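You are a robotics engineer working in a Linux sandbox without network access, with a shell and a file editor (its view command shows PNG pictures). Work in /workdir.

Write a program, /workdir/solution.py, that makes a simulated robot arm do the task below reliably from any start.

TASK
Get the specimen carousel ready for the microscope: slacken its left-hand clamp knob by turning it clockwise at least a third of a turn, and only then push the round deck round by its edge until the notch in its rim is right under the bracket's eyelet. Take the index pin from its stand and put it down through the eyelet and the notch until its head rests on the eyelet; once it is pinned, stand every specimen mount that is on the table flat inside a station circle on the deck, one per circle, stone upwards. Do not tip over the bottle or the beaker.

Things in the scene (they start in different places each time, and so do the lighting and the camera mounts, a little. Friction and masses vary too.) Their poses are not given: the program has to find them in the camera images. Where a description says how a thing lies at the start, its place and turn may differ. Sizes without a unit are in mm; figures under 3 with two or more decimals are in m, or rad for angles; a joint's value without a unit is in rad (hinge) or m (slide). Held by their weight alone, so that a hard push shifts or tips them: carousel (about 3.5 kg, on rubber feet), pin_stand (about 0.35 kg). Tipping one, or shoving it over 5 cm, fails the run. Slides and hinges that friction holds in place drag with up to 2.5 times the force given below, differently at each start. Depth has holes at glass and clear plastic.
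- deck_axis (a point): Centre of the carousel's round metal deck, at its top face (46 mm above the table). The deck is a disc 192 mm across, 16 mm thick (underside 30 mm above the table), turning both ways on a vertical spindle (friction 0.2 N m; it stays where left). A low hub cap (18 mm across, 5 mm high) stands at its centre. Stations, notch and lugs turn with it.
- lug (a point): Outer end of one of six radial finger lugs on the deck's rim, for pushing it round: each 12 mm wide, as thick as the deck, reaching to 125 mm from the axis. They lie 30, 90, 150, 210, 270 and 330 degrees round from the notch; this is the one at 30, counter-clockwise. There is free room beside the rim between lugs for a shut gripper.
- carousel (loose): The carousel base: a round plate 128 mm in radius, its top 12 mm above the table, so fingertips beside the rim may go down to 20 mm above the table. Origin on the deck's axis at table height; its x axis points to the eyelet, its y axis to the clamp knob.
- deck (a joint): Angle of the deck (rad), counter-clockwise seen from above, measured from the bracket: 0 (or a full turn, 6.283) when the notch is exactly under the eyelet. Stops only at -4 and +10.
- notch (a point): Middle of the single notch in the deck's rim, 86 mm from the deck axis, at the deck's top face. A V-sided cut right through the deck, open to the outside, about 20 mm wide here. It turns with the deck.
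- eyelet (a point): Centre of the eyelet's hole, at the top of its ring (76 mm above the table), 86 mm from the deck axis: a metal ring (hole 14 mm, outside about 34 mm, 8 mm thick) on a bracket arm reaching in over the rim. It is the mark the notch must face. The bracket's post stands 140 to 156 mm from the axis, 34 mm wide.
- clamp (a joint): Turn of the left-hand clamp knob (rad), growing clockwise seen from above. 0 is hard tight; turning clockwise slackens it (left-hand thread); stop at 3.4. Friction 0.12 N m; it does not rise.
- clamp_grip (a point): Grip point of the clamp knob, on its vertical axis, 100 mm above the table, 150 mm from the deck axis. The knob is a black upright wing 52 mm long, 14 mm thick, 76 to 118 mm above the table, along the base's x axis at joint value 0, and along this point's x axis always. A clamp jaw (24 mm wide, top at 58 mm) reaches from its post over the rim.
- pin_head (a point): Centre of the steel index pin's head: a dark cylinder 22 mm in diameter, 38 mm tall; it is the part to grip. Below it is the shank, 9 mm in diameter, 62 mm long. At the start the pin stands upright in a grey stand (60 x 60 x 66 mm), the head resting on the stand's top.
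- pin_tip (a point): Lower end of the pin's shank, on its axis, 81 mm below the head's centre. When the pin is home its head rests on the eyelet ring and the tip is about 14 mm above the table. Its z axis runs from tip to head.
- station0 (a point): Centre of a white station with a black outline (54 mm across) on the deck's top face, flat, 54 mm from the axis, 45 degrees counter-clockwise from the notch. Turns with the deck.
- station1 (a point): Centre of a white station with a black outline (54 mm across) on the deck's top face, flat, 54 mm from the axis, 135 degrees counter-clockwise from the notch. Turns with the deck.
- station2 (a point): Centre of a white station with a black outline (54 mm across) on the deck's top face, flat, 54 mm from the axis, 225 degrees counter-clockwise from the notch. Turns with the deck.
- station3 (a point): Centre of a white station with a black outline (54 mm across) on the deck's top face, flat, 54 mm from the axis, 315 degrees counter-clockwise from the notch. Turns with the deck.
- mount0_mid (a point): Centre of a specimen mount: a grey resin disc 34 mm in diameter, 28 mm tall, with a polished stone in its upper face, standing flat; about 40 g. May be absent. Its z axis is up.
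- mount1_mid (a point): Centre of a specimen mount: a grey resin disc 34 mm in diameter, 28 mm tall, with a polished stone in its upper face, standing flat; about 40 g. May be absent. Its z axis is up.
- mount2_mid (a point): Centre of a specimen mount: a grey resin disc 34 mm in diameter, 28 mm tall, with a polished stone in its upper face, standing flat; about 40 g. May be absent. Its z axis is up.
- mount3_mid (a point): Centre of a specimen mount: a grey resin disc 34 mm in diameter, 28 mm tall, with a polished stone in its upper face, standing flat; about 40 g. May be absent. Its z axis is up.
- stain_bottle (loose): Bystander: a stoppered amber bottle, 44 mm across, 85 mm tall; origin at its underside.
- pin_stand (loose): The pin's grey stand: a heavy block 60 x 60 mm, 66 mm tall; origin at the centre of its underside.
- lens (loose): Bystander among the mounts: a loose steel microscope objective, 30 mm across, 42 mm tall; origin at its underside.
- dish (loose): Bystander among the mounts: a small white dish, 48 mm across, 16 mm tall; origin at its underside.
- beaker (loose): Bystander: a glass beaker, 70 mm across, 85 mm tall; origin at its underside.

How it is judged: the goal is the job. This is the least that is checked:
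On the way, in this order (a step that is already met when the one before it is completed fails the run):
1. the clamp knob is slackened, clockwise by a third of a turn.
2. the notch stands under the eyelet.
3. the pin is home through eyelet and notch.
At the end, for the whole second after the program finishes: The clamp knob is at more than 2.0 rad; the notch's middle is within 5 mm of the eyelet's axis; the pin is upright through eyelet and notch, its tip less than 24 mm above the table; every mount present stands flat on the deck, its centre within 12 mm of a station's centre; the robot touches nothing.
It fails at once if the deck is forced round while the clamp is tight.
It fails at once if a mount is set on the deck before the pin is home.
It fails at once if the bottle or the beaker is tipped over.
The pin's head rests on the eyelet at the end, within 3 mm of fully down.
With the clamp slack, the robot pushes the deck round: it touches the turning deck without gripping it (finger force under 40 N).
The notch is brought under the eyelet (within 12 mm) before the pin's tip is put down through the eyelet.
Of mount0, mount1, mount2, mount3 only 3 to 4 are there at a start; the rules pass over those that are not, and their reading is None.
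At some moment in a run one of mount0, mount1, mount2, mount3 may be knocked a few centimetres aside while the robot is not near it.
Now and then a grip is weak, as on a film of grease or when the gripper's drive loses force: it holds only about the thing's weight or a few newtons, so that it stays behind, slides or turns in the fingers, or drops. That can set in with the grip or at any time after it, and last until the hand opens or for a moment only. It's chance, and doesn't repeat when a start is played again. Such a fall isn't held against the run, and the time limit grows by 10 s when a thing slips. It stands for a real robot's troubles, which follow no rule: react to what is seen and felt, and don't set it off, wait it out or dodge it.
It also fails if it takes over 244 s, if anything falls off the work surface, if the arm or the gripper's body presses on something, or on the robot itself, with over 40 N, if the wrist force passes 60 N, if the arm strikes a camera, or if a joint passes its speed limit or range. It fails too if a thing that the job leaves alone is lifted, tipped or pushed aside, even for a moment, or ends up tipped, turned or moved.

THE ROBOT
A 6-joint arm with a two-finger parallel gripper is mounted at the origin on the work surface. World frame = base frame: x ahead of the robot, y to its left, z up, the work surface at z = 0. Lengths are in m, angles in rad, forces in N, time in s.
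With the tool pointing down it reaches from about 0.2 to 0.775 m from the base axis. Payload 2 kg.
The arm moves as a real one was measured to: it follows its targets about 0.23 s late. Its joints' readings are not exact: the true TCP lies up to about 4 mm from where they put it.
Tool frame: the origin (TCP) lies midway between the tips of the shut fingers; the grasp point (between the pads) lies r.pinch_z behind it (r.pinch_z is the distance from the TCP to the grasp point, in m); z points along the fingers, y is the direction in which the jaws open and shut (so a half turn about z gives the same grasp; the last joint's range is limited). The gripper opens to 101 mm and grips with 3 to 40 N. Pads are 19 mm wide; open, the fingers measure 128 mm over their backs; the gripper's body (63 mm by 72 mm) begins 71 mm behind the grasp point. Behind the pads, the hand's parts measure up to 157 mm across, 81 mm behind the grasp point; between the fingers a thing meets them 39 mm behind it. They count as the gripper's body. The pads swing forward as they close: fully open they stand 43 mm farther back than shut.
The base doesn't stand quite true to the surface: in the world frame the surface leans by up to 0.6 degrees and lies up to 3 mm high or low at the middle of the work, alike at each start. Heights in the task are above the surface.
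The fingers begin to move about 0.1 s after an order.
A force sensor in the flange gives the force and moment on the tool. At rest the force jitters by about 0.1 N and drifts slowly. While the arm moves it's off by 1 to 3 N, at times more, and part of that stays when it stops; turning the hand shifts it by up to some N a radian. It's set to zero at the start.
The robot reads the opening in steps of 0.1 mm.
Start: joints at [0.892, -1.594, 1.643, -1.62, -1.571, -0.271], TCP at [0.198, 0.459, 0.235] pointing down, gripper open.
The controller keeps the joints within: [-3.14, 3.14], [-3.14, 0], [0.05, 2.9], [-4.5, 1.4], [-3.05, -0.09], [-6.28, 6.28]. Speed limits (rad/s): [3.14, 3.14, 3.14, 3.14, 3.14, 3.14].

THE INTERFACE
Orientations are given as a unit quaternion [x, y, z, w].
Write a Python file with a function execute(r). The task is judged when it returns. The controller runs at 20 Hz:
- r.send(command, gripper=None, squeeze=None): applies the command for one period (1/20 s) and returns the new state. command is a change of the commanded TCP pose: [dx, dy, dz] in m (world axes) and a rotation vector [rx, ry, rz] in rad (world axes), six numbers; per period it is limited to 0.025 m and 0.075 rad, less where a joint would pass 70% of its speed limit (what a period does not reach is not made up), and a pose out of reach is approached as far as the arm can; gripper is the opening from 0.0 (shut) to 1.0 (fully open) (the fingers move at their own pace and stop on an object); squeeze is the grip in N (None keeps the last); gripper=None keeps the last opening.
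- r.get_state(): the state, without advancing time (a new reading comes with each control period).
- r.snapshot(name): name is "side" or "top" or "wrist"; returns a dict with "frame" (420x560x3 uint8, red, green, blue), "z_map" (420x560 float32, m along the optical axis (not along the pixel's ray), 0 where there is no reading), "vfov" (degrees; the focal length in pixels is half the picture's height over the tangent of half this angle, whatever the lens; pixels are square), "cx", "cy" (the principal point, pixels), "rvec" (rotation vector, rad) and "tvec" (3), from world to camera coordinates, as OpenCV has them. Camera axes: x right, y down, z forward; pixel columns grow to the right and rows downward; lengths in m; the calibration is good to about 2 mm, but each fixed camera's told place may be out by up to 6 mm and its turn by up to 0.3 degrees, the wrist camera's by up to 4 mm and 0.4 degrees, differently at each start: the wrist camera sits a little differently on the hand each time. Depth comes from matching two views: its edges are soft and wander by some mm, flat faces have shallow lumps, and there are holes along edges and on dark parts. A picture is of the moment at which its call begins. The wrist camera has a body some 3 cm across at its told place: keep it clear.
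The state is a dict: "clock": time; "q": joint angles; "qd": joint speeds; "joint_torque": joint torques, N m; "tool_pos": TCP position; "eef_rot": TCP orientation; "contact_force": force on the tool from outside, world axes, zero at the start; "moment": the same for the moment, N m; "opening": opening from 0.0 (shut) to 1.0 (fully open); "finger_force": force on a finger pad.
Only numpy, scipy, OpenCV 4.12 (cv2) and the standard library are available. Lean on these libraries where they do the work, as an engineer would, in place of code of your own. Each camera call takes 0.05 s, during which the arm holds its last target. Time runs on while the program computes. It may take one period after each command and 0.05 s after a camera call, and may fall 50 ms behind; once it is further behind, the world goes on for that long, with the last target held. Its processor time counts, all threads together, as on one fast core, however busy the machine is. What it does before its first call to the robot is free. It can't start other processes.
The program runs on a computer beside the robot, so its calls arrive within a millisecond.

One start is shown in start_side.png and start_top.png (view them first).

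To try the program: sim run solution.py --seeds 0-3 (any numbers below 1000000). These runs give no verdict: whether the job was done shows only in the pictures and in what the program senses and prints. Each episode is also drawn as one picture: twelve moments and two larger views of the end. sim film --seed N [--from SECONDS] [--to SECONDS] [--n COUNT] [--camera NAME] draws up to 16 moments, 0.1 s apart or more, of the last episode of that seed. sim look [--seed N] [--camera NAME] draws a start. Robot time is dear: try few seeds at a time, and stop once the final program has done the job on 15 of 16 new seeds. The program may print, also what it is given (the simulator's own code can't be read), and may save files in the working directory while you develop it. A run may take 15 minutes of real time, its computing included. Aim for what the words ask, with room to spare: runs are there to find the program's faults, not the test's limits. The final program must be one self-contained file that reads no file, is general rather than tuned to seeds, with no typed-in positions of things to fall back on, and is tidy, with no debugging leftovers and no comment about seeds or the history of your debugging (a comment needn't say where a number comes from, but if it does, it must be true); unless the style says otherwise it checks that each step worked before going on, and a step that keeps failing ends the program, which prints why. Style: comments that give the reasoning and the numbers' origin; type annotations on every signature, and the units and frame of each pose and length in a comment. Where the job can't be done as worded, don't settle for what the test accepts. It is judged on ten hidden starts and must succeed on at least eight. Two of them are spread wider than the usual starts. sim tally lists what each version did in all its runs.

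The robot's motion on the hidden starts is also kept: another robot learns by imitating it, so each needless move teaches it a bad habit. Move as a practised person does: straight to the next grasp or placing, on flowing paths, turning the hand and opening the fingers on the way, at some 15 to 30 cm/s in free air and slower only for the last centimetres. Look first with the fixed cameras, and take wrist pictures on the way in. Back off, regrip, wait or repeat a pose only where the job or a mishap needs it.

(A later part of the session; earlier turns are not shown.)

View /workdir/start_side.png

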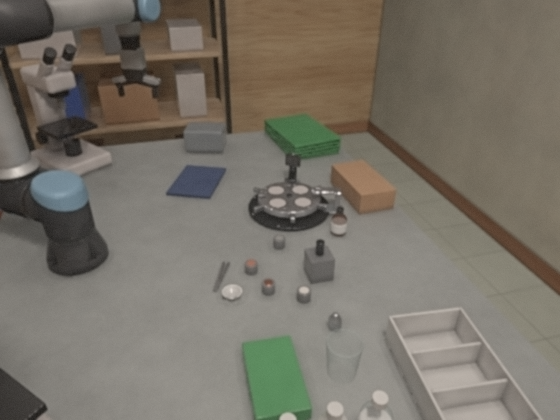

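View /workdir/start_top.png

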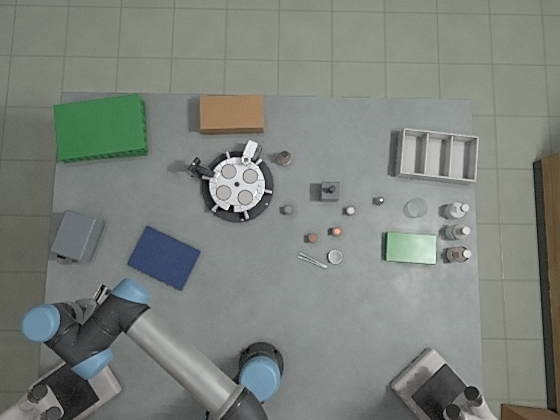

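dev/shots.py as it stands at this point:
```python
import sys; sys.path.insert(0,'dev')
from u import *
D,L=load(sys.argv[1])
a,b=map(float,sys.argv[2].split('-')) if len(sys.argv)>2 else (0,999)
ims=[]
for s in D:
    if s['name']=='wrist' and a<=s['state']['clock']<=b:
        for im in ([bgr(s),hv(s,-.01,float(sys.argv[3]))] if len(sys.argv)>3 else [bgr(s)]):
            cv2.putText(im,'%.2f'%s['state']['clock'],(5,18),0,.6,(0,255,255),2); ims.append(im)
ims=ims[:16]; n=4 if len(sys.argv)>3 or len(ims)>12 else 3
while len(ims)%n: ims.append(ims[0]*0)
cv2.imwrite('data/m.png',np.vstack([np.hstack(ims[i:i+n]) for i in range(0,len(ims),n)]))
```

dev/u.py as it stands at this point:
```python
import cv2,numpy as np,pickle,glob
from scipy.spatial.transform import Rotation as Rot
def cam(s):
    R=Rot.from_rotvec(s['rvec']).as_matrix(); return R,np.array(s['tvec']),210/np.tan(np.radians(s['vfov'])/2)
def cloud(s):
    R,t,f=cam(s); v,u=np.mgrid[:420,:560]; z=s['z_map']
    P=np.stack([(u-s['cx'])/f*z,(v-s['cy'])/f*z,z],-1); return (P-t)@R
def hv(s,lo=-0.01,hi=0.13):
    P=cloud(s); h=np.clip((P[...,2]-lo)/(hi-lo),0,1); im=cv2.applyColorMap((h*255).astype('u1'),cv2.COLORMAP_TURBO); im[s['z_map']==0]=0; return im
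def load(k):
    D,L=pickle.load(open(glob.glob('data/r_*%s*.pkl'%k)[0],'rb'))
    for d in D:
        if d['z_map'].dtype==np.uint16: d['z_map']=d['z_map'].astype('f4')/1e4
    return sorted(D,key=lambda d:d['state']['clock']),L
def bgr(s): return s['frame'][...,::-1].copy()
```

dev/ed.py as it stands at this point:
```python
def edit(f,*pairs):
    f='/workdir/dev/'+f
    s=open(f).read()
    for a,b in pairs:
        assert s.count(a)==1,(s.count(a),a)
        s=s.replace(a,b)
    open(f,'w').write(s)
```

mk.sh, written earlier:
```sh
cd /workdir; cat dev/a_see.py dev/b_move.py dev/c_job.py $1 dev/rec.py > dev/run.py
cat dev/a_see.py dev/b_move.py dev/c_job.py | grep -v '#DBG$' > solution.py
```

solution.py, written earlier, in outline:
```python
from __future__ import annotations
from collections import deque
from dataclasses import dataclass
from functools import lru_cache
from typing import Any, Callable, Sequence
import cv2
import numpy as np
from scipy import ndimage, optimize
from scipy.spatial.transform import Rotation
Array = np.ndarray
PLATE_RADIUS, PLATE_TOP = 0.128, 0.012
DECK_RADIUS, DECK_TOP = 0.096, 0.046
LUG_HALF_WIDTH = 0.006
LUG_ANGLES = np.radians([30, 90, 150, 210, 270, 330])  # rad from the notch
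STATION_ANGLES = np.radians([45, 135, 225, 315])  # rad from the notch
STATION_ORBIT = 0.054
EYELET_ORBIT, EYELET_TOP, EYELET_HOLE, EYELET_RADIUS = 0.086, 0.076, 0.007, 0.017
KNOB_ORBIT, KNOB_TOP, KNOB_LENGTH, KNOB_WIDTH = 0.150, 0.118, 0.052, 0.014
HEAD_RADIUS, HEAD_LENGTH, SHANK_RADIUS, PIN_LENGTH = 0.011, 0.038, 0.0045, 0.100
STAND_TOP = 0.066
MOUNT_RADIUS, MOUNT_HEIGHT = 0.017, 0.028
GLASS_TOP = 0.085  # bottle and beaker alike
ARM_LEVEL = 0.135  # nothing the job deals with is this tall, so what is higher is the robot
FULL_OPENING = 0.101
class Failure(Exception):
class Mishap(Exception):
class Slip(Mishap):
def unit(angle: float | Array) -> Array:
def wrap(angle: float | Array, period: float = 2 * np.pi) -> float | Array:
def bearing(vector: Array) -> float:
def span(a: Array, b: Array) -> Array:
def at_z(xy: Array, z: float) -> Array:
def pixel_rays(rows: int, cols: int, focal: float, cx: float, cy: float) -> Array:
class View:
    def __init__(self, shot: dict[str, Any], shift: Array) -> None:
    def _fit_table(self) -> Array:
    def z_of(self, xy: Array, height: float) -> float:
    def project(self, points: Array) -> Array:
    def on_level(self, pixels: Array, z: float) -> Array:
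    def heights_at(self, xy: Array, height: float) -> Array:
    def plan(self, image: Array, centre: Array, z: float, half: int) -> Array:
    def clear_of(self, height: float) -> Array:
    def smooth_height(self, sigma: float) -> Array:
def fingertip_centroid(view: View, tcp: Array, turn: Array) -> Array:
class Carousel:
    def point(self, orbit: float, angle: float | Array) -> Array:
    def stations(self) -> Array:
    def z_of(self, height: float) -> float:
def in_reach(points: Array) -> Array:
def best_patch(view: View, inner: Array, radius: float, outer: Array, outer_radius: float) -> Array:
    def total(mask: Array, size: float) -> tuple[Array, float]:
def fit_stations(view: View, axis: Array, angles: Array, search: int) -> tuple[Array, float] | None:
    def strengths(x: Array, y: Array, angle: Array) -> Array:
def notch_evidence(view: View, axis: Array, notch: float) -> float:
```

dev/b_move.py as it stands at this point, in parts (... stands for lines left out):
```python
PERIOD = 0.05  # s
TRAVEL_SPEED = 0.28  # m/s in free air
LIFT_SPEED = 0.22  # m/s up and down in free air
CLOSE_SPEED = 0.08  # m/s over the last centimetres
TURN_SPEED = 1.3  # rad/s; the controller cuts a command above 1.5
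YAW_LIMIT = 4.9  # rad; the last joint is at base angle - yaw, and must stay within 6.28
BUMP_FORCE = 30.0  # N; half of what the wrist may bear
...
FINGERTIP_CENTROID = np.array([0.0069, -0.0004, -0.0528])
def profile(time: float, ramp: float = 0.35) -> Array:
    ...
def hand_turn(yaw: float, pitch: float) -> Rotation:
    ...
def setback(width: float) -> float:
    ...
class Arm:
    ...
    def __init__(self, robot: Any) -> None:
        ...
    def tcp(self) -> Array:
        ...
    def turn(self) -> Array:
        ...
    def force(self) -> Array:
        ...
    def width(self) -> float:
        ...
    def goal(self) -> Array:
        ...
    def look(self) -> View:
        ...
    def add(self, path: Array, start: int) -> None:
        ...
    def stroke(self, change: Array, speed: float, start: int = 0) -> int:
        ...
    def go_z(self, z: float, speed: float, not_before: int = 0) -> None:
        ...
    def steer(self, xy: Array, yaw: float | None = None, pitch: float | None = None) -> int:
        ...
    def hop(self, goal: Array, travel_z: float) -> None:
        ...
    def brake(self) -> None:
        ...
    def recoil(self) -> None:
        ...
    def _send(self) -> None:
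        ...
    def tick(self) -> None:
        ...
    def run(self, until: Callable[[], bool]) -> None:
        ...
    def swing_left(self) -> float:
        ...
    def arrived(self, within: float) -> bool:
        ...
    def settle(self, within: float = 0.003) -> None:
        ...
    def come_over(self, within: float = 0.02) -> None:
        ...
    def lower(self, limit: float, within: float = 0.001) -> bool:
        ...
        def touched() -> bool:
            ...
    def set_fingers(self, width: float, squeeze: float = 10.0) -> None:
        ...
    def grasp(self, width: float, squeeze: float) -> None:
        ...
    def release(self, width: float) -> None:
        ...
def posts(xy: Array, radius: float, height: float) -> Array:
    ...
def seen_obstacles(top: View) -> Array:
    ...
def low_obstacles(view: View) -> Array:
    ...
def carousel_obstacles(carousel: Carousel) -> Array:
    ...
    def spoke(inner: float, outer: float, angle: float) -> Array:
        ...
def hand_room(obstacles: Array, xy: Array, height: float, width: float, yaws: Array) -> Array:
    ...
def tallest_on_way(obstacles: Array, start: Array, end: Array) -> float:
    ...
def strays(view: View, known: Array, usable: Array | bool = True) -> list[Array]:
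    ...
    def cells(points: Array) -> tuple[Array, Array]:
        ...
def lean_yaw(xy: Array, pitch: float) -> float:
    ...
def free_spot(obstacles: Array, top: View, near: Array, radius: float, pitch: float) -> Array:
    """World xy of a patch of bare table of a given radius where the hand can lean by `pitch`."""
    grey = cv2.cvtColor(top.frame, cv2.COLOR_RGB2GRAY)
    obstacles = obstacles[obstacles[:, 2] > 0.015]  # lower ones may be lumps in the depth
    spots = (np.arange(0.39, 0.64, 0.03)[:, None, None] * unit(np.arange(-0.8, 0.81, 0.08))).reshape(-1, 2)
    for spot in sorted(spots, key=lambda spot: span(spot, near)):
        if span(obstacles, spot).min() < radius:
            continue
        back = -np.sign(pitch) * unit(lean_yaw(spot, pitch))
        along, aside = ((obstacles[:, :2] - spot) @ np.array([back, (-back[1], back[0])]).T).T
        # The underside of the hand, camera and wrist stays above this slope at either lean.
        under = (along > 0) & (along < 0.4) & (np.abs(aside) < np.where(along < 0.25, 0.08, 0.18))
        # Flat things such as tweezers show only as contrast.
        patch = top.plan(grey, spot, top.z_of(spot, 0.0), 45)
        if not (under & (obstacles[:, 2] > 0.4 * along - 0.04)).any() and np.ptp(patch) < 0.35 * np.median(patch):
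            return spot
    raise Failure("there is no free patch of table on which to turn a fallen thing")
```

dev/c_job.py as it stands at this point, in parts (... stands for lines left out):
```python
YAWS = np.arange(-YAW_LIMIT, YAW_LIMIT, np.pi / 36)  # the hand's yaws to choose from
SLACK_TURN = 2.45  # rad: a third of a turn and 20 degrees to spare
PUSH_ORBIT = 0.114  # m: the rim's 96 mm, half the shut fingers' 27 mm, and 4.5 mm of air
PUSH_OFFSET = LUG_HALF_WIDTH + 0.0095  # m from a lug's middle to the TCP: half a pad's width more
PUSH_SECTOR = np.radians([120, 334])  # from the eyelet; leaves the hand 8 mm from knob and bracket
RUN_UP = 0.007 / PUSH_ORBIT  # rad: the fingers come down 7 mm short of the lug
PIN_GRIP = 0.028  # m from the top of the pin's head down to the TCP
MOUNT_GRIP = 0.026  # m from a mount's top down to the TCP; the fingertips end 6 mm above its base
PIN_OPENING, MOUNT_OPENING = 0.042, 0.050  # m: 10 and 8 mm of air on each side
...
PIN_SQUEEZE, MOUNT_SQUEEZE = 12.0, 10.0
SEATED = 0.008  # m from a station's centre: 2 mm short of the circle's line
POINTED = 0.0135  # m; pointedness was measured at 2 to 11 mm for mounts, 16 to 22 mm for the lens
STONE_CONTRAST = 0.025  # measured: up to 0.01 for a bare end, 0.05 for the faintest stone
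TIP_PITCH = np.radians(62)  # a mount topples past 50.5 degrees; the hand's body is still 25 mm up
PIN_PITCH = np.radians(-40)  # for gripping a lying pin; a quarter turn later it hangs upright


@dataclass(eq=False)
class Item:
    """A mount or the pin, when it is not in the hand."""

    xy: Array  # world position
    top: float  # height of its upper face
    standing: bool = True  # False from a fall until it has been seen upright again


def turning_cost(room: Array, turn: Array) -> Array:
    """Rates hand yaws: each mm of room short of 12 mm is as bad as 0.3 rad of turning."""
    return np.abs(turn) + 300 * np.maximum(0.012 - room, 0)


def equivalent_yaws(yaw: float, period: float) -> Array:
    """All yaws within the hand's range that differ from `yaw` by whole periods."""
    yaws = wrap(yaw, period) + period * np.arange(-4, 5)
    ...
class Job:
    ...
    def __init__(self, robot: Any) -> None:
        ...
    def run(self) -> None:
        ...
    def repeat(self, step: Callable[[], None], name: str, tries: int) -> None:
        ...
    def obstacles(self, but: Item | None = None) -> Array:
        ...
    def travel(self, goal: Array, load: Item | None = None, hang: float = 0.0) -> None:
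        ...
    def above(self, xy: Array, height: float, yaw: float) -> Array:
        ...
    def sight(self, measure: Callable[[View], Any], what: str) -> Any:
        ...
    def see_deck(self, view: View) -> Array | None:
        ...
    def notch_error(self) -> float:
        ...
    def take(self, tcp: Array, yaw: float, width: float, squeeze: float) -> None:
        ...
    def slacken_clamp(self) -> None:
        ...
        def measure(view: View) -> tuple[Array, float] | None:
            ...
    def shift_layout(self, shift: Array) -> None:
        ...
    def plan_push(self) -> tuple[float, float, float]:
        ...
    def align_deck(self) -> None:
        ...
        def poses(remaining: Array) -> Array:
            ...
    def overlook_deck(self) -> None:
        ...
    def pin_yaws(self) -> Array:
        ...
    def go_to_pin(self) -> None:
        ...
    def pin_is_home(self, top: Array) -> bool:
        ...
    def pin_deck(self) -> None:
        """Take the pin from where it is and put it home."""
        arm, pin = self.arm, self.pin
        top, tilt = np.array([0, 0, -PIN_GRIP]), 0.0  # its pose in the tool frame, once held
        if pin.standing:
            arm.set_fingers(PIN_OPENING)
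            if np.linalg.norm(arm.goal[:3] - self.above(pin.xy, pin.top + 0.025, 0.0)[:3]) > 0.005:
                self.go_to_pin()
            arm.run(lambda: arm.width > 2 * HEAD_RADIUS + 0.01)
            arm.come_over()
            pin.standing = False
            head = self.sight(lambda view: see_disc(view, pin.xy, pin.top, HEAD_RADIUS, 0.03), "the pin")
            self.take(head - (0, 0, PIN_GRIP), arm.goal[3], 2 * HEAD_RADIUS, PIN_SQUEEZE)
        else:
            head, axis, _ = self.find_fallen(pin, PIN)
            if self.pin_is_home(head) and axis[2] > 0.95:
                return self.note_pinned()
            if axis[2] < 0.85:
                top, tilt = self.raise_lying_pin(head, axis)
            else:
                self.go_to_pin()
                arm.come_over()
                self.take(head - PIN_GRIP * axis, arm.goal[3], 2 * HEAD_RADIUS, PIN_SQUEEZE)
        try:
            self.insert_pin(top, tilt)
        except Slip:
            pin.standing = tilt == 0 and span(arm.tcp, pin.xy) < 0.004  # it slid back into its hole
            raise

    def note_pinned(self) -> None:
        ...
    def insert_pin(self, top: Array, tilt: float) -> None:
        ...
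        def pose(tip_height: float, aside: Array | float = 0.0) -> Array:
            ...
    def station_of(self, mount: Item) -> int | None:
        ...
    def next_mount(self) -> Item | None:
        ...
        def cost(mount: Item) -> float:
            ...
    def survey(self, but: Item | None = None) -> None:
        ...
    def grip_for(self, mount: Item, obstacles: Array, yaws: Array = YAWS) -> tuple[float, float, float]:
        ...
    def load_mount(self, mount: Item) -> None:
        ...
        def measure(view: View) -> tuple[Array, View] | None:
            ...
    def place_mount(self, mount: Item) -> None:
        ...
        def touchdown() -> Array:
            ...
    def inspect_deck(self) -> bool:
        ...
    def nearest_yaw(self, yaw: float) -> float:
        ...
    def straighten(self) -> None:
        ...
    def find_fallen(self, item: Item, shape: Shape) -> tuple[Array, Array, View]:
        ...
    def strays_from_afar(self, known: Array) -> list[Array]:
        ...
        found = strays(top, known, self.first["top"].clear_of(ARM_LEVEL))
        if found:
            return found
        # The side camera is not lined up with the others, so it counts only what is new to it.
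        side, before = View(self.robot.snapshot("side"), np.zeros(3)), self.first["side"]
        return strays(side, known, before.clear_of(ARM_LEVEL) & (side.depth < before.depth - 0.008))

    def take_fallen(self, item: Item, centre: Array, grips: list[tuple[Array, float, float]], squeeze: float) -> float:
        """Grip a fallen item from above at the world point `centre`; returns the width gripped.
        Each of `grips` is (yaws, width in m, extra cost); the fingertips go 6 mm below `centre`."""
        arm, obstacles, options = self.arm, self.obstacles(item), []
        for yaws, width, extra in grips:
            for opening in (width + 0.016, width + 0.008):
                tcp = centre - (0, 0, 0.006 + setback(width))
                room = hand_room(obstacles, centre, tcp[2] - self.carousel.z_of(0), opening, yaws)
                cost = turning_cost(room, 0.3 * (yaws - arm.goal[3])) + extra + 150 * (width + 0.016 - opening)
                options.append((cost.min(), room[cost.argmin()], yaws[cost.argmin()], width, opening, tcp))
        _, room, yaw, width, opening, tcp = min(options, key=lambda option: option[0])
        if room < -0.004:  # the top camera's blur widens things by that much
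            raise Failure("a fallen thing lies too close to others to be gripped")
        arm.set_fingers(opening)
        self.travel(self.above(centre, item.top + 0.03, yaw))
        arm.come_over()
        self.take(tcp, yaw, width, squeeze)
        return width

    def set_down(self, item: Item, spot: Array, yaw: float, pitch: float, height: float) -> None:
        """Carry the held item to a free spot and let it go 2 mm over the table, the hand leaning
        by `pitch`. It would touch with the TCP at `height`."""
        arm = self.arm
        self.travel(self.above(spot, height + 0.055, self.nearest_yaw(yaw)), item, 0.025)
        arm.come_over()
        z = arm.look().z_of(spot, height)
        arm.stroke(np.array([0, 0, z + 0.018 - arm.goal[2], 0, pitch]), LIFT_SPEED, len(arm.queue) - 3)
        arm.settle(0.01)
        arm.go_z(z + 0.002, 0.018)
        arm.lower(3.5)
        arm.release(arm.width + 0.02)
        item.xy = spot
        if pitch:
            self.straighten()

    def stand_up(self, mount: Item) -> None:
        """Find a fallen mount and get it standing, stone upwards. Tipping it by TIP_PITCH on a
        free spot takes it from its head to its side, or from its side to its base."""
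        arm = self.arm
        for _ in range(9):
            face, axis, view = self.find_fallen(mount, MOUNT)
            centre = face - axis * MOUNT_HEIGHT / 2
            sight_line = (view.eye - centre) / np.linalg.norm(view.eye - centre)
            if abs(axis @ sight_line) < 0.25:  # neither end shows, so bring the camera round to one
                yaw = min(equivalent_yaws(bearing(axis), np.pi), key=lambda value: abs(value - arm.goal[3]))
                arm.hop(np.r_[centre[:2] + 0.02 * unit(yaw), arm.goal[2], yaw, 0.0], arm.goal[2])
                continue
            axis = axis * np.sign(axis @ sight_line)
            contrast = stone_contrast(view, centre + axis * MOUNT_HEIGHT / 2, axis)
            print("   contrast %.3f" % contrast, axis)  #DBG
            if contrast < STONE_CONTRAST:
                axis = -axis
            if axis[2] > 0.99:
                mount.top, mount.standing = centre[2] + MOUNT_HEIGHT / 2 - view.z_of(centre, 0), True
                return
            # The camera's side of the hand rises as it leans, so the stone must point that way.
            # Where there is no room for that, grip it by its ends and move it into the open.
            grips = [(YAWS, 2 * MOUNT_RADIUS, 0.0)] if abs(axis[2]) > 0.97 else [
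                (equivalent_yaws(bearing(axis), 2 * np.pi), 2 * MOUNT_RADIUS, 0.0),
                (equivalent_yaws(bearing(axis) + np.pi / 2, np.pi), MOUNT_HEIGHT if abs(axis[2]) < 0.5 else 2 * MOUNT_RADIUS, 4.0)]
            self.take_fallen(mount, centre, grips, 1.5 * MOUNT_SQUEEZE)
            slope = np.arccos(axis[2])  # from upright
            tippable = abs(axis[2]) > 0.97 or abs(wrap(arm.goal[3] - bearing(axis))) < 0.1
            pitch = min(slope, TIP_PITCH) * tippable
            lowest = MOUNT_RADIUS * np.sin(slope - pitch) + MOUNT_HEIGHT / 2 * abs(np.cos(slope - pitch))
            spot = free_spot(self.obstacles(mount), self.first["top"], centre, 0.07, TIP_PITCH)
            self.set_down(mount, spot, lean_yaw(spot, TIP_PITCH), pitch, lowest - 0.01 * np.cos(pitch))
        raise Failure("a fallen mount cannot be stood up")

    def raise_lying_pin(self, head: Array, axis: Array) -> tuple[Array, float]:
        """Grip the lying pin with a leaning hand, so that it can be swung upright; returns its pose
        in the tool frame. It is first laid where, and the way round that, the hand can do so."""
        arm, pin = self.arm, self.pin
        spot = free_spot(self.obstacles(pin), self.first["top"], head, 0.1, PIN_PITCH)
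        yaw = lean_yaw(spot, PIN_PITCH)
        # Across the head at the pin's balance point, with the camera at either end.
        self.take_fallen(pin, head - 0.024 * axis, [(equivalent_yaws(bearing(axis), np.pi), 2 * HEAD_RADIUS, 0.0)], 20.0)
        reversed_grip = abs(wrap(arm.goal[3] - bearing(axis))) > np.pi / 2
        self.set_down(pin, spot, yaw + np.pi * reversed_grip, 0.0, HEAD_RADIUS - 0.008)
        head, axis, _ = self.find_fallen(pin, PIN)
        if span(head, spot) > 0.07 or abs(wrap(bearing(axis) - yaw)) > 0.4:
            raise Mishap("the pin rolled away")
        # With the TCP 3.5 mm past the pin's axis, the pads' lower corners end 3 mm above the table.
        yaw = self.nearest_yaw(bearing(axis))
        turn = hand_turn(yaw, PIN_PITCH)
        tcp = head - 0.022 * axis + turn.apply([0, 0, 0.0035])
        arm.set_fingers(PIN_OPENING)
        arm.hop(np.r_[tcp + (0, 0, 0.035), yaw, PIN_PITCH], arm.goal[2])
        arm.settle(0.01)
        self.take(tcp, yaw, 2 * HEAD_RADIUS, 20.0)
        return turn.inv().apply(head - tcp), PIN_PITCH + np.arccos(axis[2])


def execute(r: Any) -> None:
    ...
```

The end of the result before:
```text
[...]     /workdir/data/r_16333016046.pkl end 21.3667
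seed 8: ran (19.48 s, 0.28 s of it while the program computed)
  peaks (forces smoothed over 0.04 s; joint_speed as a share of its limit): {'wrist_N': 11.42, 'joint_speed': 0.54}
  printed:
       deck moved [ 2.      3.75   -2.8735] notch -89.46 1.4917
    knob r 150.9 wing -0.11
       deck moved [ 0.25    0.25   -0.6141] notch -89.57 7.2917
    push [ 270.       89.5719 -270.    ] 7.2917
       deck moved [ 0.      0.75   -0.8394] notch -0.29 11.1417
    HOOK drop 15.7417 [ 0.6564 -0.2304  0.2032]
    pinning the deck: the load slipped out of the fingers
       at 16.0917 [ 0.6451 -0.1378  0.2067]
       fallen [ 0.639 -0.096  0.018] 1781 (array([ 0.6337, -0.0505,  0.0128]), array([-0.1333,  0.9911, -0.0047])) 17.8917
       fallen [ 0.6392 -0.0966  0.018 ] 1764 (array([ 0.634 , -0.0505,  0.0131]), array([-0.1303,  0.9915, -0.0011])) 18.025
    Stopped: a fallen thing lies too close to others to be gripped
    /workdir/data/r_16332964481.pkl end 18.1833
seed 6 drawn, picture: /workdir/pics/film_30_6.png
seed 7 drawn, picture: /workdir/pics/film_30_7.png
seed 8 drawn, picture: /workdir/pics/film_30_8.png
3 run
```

```bash
cd /workdir; python3 dev/shots.py 16333016046 21-22 0.12; cp data/m.png data/a.png; python3 dev/shots.py 16332964481 17.5-22 0.12
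cat > dev/t7.py <<'E'
import sys; sys.path.insert(0,'dev'); sys.path.insert(0,'.')
from u import *
from solution import *
import solution as S
class R:
    def __init__(s,d): s.d=d
    def snapshot(s,n): return s.d[n]
    def get_state(s): return s.d['state']
ims=[]
for f in sorted(glob.glob('data/start_*')):
    j=Job(R(pickle.load(open(f,'rb')))); top=j.first['top']; ob=j.obstacles(); im=cv2.resize(top.frame[...,::-1],None,fx=2,fy=2)
    for rad,p,col in((.07,TIP_PITCH,(0,0,255)),(.1,PIN_PITCH,(255,0,0))):
        try:
            s=free_spot(ob,top,np.array([.58,-.1]),rad,p); q=[tuple((top.project(at_z(x,0))*2).astype(int)) for x in (s,s-.333*np.sin(p)*unit(lean_yaw(s,p)))]
            cv2.circle(im,q[0],6,col,-1); cv2.line(im,*q,col,2)
        except Failure as e: print(f,p,e)
    ims.append(im[200:740,260:860])
cv2.imwrite('data/m2.png',np.vstack([np.hstack(ims[i:i+4]) for i in range(0,12,4)]))
E
python3 dev/t7.py; python3 -c "
import cv2,numpy as np; cv2.imwrite('data/m.png',np.vstack([cv2.imread('data/a.png')[:,:1120],cv2.imread('data/m.png')[:,:1120]]))"
```

View /workdir/data/m.png

View /workdir/data/m2.png

```text
data/start_1799214650491547392.pkl -0.6981317007977318 there is no free patch of table on which to turn a fallen thing
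data/start_1799214800080704011.pkl -0.6981317007977318 there is no free patch of table on which to turn a fallen thing
data/start_1799214800232070104.pkl -0.6981317007977318 there is no free patch of table on which to turn a fallen thing
data/start_1799214800242891329.pkl -0.6981317007977318 there is no free patch of table on which to turn a fallen thing
data/start_1799214804217852362.pkl -0.6981317007977318 there is no free patch of table on which to turn a fallen thing
data/start_1799214809147280798.pkl 1.0821041362364843 there is no free patch of table on which to turn a fallen thing
data/start_1799214809147280798.pkl -0.6981317007977318 there is no free patch of table on which to turn a fallen thing
data/start_1799214810373380301.pkl -0.6981317007977318 there is no free patch of table on which to turn a fallen thing
```

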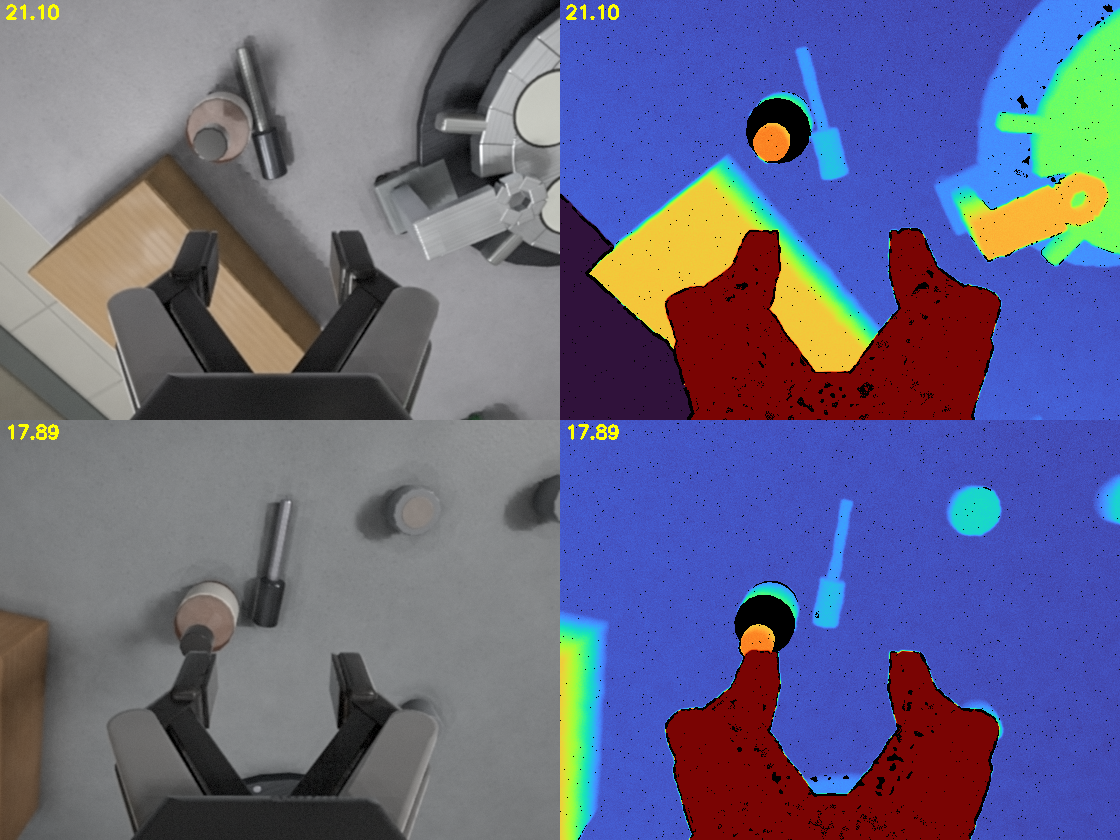

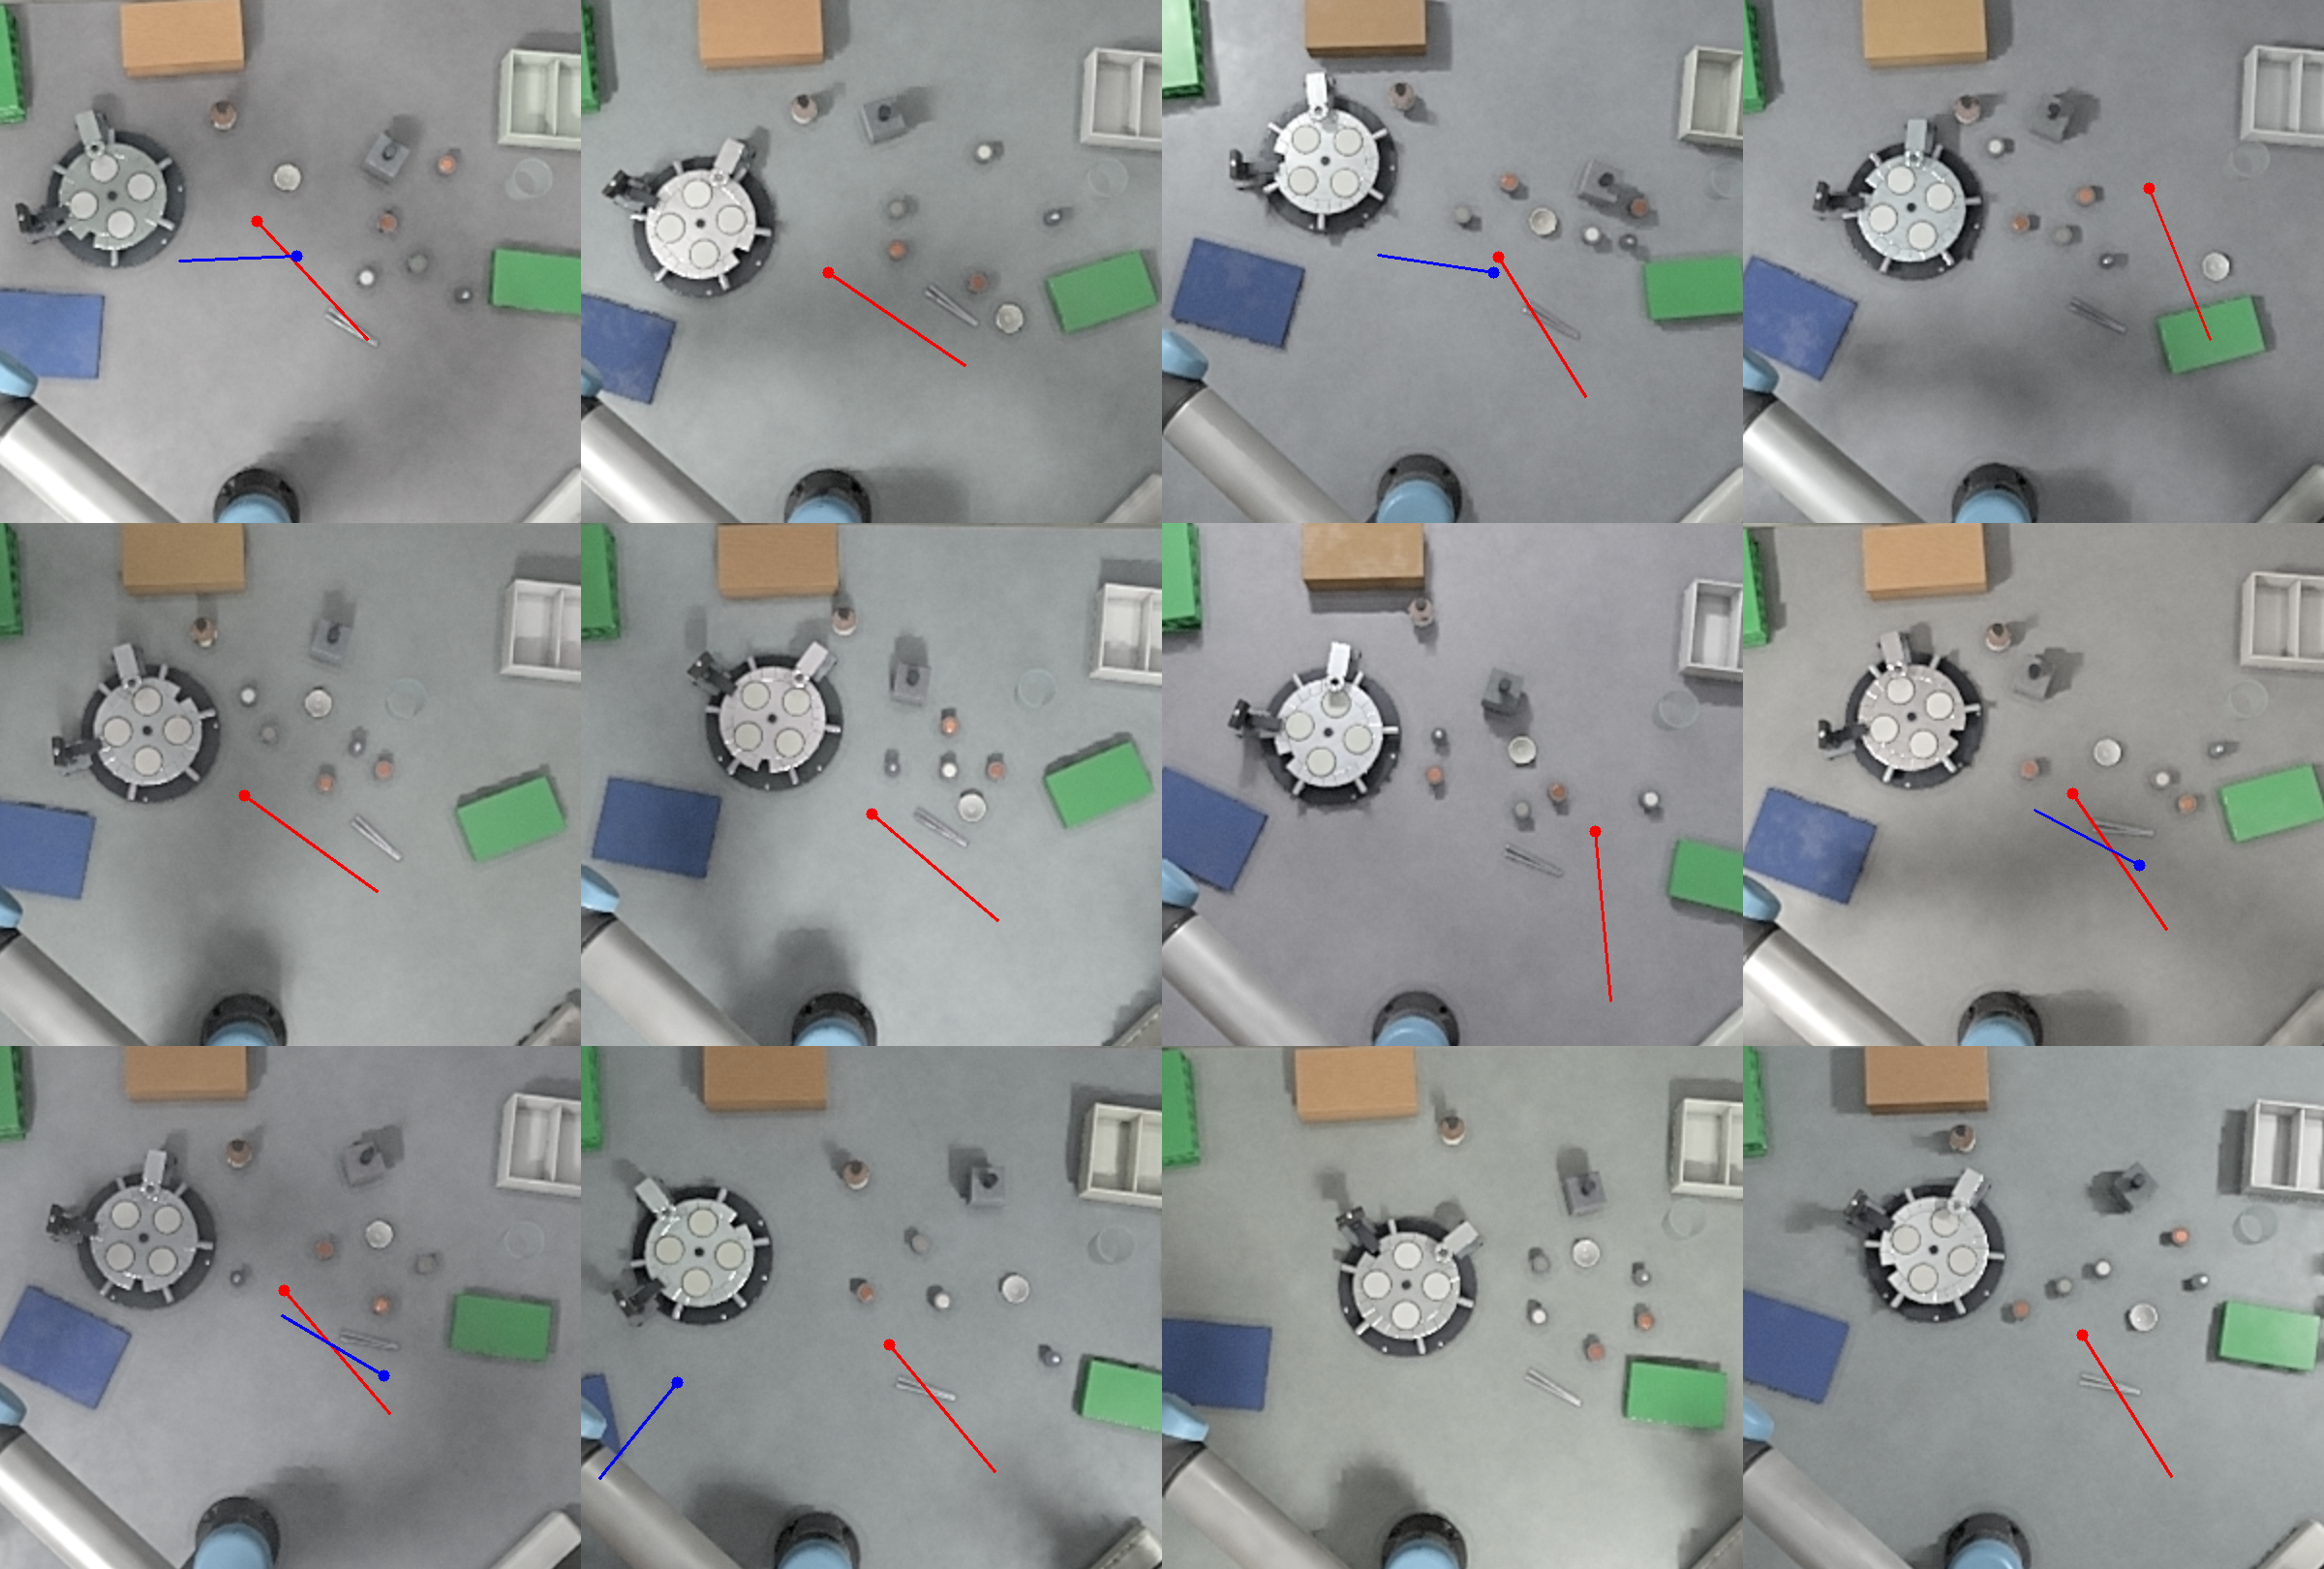

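```bash
cd /workdir; python3 - <<'E'
import sys; sys.path.insert(0,'dev')
from ed import edit
edit('b_move.py',("np.arange(0.39, 0.64, 0.03)[:, None, None] * unit(np.arange(-0.8, 0.81, 0.08))","np.arange(0.3, 0.64, 0.03)[:, None, None] * unit(np.arange(-1.2, 1.21, 0.08))"))
s=open('dev/c_job.py').read()
a=s.index("    def take_fallen"); b=s.index("    def set_down")
s=s[:a]+'''    def take_fallen(self, item: Item, grips: list[Grip]) -> Grip:
        """Take hold of a fallen item from above by the best of the grips, which is returned."""
        arm, obstacles, options = self.arm, self.obstacles(item), []
        for grip in grips:
            tcp = grip.centre - (0, 0, 0.006 + setback(grip.width))  # fingertips 6 mm past the middle
            for extra, opening in ((0.0, grip.width + 0.016), (1.2, grip.width + 0.008)):
                room = hand_room(obstacles, tcp, tcp[2] - self.carousel.z_of(0), opening, grip.yaws)
                cost = turning_cost(room, 0.3 * (grip.yaws - arm.goal[3])) + grip.cost + extra
                options.append((cost.min(), room[cost.argmin()], grip.yaws[cost.argmin()], opening, tcp, grip))
        _, room, yaw, opening, tcp, grip = min(options, key=lambda option: option[0])
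        print("   take", room, yaw, opening, tcp, grip.width)  #DBG
        if room < -0.004:  # the top camera's blur widens things by that much
            raise Failure("a fallen thing lies too close to others to be gripped")
        arm.set_fingers(opening)
        self.travel(self.above(tcp, item.top + 0.03, yaw))
        arm.come_over()
        self.take(tcp, yaw, grip.width, TURNING_SQUEEZE)
        return grip

'''+s[b:]
open('dev/c_job.py','w').write(s)
edit('c_job.py',('''def turning_cost(''','''@dataclass
class Grip:
    """A way to take hold of a fallen item from above."""

    centre: Array  # world xyz of the point on its axis that comes between the pads
    yaws: Array  # the hand's possible yaws
    width: float  # m between the pads
    cost: float = 0.0  # how much less welcome it is, on the scale of turning_cost


def turning_cost('''),
("SEATED = ","TURNING_SQUEEZE = 18.0  # N, for a fallen thing, which must not swing in the fingers\nSEATED = "),
('''            grips = [(YAWS, 2 * MOUNT_RADIUS, 0.0)] if abs(axis[2]) > 0.97 else [
                (equivalent_yaws(bearing(axis), 2 * np.pi), 2 * MOUNT_RADIUS, 0.0),
                (equivalent_yaws(bearing(axis) + np.pi / 2, np.pi), MOUNT_HEIGHT if abs(axis[2]) < 0.5 else 2 * MOUNT_RADIUS, 4.0)]
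            self.take_fallen(mount, centre, grips, 1.5 * MOUNT_SQUEEZE)
            slope = np.arccos(axis[2])  # from upright
            tippable = abs(axis[2]) > 0.97 or abs(wrap(arm.goal[3] - bearing(axis))) < 0.1
            pitch = min(slope, TIP_PITCH) * tippable
''','''            on_end = abs(axis[2]) > 0.97
            grips = [Grip(centre, YAWS if on_end else equivalent_yaws(bearing(axis), 2 * np.pi), 2 * MOUNT_RADIUS)]
            if abs(axis[2]) < 0.3:
                grips.append(Grip(centre, equivalent_yaws(bearing(axis) + np.pi / 2, np.pi), MOUNT_HEIGHT, 3.0))
            slope = np.arccos(axis[2])  # from upright
            pitch = min(slope, TIP_PITCH) if self.take_fallen(mount, grips) is grips[0] else 0.0
'''),
("self.set_down(mount, spot, lean_yaw(spot, TIP_PITCH), pitch, lowest - 0.01 * np.cos(pitch))","self.set_down(mount, spot, lean_yaw(spot, TIP_PITCH), pitch, lowest - 0.01 * np.cos(pitch), 0.025)"),
("pitch: float, height: float) -> None:\n        \"\"\"Carry the held item to","pitch: float, height: float, hang: float) -> None:\n        \"\"\"Carry the held item to"),
("by `pitch`. It would touch with the TCP at `height`.","by `pitch`. It would touch with the TCP at `height`; `hang` is as for `travel`."),
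("item, 0.025)\n        arm.come_over()","item, hang)\n        arm.come_over()"),
('''        # Across the head at the pin's balance point, with the camera at either end.
        self.take_fallen(pin, head - 0.024 * axis, [(equivalent_yaws(bearing(axis), np.pi), 2 * HEAD_RADIUS, 0.0)], 20.0)
        reversed_grip = abs(wrap(arm.goal[3] - bearing(axis))) > np.pi / 2
        self.set_down(pin, spot, yaw + np.pi * reversed_grip, 0.0, HEAD_RADIUS - 0.008)
''','''        # Anywhere along it will do, the nearer the better to its balance point 30 mm from the top.
        grip = self.take_fallen(pin, [
            Grip(head - down * axis, equivalent_yaws(bearing(axis), np.pi),
                 2 * (HEAD_RADIUS if down < HEAD_LENGTH else SHANK_RADIUS), 20 * abs(down - 0.03))
            for down in (0.008, 0.026, 0.052, 0.072, 0.092)])
        # It reaches up to 9 cm sideways from the fingers, so carry it clear over bottle and stand.
        self.set_down(pin, spot + (0.022 - (head - grip.centre) @ axis) * unit(yaw), yaw + arm.goal[3] - bearing(axis),
                      0.0, HEAD_RADIUS - 0.006 - setback(grip.width), GLASS_TOP)
'''),
("2 * HEAD_RADIUS, 20.0)","2 * HEAD_RADIUS, TURNING_SQUEEZE)"),
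('''            self.take(head - (0, 0, PIN_GRIP)''','''            pin.xy = head[:2]
            self.take(head - (0, 0, PIN_GRIP)'''))
E
sh dev/mk.sh dev/hook_p.py; python3 dev/t7.py; sim run dev/run.py --seeds 6-8 | grep -v "knob\|push"
```

```text
seed 6: ran (53.34 s, 0.59 s of it while the program computed)
  peaks (forces smoothed over 0.04 s; joint_speed as a share of its limit): {'wrist_N': 11.09, 'joint_speed': 0.67}
  printed:
       deck moved [ 5.75    6.     -2.2604] notch -60.02 1.65
       deck moved [ 1.5  -1.    1.14] notch -61.10 7.25
       deck moved [0.     0.     0.0501] notch 0.00 10.7
    HOOK drop 15.1 [ 0.6919 -0.0958  0.197 ]
    pinning the deck: the load slipped out of the fingers
       at 15.45 [ 0.671  -0.0055  0.2002]
       fallen [0.6636 0.0324 0.019 ] 2126 (array([0.6543, 0.0726, 0.0139]), array([-0.2363,  0.9717,  0.0002])) 17.2
       fallen [0.6636 0.0324 0.0191] 2137 (array([0.6547, 0.0723, 0.0141]), array([-0.23  ,  0.9732,  0.0046])) 17.3417
       take 0.015487676953532712 -1.3387447992874701 0.025 [0.6666 0.0217 0.0074] 0.009
       fallen [0.3656 0.0109 0.0185] 2070 (array([0.3529, 0.0505, 0.0135]), array([-0.3079,  0.9514,  0.0015])) 25.4167
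       fallen [0.3653 0.0114 0.0186] 2036 (array([0.3526, 0.0505, 0.0134]), array([-0.3128,  0.9498, -0.0006])) 25.575
    pinning the deck: the load slipped out of the fingers
       at 30.675 [0.361  0.0271 0.0245]
       fallen [0.3615 0.0173 0.019 ] 1884 (array([0.3509, 0.0496, 0.0135]), array([-0.3119,  0.9501, -0.0034])) 32.775
       fallen [0.3616 0.0174 0.0191] 1864 (array([0.3512, 0.0498, 0.0137]), array([-0.3082,  0.9513, -0.001 ])) 32.825
       take 0.02 -4.399091465850801 0.038 [0.3592 0.025  0.006 ] 0.022
       fallen [0.3595 0.0452 0.0191] 2010 (array([0.3469, 0.0765, 0.0135]), array([-0.3762,  0.9265, -0.004 ])) 39.6167
       fallen [0.3596 0.0449 0.0192] 1969 (array([0.3466, 0.0764, 0.0134]), array([-0.3849,  0.923 , -0.0038])) 39.8083
       deck moved [-2.75   -1.5    -0.4199] notch 0.29 48.1417
    pin in hand [ 20.3971   0.     -18.168 ] 50.58833664210223
    pin down False 0.8240771753581511 [-0.4598  0.3089  2.2025] 50.2917
    pin seen [ 0.2913  0.9506 -0.4229]
    Done: clamp slack, deck pinned, every mount in a station.
    /workdir/data/r_16435518113.pkl end 52.0417
seed 7: ran (56.2 s, 0.85 s of it while the program computed)
  peaks (forces smoothed over 0.04 s; joint_speed as a share of its limit): {'wrist_N': 7.51, 'joint_speed': 0.69}
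  printed:
       deck moved [ 3.75    4.25   -2.7482] notch 130.52 1.8
       deck moved [ 0.    -1.     0.318] notch 130.59 9.05
       deck moved [1.25   0.25   0.5586] notch 0.00 13.6
    HOOK drop 18.05 [ 0.609  -0.0702  0.1884]
    pinning the deck: the load slipped out of the fingers
       at 18.4 [0.6101 0.0239 0.1906]
       fallen [0.7368 0.055  0.0212] 1035 (array([0.7318, 0.0349, 0.0137]), array([-0.3221, -0.9466, -0.015 ])) 21.05
       fallen [0.7367 0.055  0.0212] 1031 (array([0.7317, 0.035 , 0.0135]), array([-0.3282, -0.9444, -0.0208])) 21.1
       take 0.009629259025251748 -1.9052315035514669 0.025 [0.7488 0.0841 0.0081] 0.009
    pinning the deck: the fingers closed to -0 mm, not 9 mm
       at 23.3083 [0.7488 0.0841 0.0082]
       fallen [0.737  0.0551 0.0209] 1143 (array([0.7432, 0.0707, 0.0137]), array([0.2945, 0.9556, 0.0043])) 24.6583
       fallen [0.7371 0.0553 0.0208] 1125 (array([0.7321, 0.0347, 0.0132]), array([-0.2959, -0.9551, -0.0106])) 24.7667
       take 0.010824763076380273 -1.8712494022442003 0.025 [0.7474 0.0844 0.0073] 0.009
    pinning the deck: the fingers closed to -0 mm, not 9 mm
       at 26.7833 [0.7474 0.0844 0.0073]
       fallen [0.7371 0.055  0.0209] 1129 (array([0.7318, 0.0344, 0.0135]), array([-0.3098, -0.9508, -0.0007])) 28.1333
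       fallen [0.7373 0.0551 0.0211] 1134 (array([0.7318, 0.0349, 0.0135]), array([-0.3129, -0.9498, -0.0079])) 28.25
       take 0.010315821660883847 -1.8890235225330478 0.025 [0.7481 0.0843 0.0075] 0.009
    pinning the deck: the fingers closed to -0 mm, not 9 mm
       at 30.2333 [0.7481 0.0843 0.0075]
       fallen [0.737  0.0552 0.0209] 1123 (array([0.7322, 0.0351, 0.0137]), array([-0.3025, -0.9531,  0.0107])) 31.5833
       fallen [0.7371 0.0552 0.021 ] 1151 (array([0.7435, 0.071 , 0.0136]), array([ 0.3072,  0.9516, -0.0073])) 31.6917
       take 0.004031952796578524 -1.8830396906349054 0.038 [0.7411 0.0634 0.0059] 0.022
       fallen [0.3357 0.0074 0.0181] 2383 (array([0.3215, 0.0471, 0.0131]), array([-0.3332,  0.9429,  0.0018])) 40.4333
       fallen [0.3354 0.008  0.0182] 2376 (array([0.3215, 0.0471, 0.0132]), array([-0.3374,  0.9414,  0.0012])) 40.6917
       deck moved [-2.     -2.     -0.6152] notch 0.00 50.95
    pin in hand [ 18.0227   0.     -16.6132] 50.551297476954076
    pin down False 0.38449409043354865 [-0.6787 -1.3744 -0.0895] 53.15
    pin seen [-0.5364  0.1405 -0.0681]
    Done: clamp slack, deck pinned, every mount in a station.
    /workdir/data/r_16435483052.pkl end 54.9
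seed 8: ran (38.68 s, 0.28 s of it while the program computed)
  peaks (forces smoothed over 0.04 s; joint_speed as a share of its limit): {'wrist_N': 11.23, 'joint_speed': 0.54}
  printed:
       deck moved [ 2.      3.5    -2.8957] notch -89.75 1.4
       deck moved [ 0.25    0.75   -0.5943] notch -89.51 7.2
       deck moved [ 0.      0.25   -0.8445] notch -0.29 11.05
    HOOK drop 15.65 [ 0.6561 -0.2283  0.2032]
    pinning the deck: the load slipped out of the fingers
       at 16.0 [ 0.6446 -0.1337  0.2067]
       fallen [ 0.6375 -0.091   0.018 ] 1773 (array([ 0.632 , -0.0443,  0.0131]), array([-0.1402,  0.9901, -0.0019])) 17.8
       fallen [ 0.6376 -0.0907  0.018 ] 1758 (array([ 0.632 , -0.0446,  0.0129]), array([-0.1412,  0.99  , -0.0042])) 17.9083
       take 0.017189570260458212 -1.429106794988225 0.025 [ 0.6422 -0.1159  0.0068] 0.009
       fallen [0.3583 0.0676 0.018 ] 1950 (array([0.3396, 0.1051, 0.0128]), array([-0.4441,  0.896 , -0.0045])) 26.2583
       fallen [0.3579 0.0682 0.018 ] 1939 (array([0.3397, 0.1052, 0.0128]), array([-0.4434,  0.8963, -0.004 ])) 26.3667
       deck moved [0.     0.     0.2665] notch -0.29 33.5833
    pin in hand [ 18.7638   0.     -17.1831] 50.4551785690434
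    pin down False 0.8212963669330803 [ 0.8062 -0.251  -4.2597] 35.6333
    pin seen [0.0205 0.2589 0.1039]
    Done: clamp slack, deck pinned, every mount in a station.
    /workdir/data/r_16435802432.pkl end 37.3833
seed 6 drawn, picture: /workdir/pics/film_33_6.png
seed 7 drawn, picture: /workdir/pics/film_33_7.png
seed 8 drawn, picture: /workdir/pics/film_33_8.png
3 run
```

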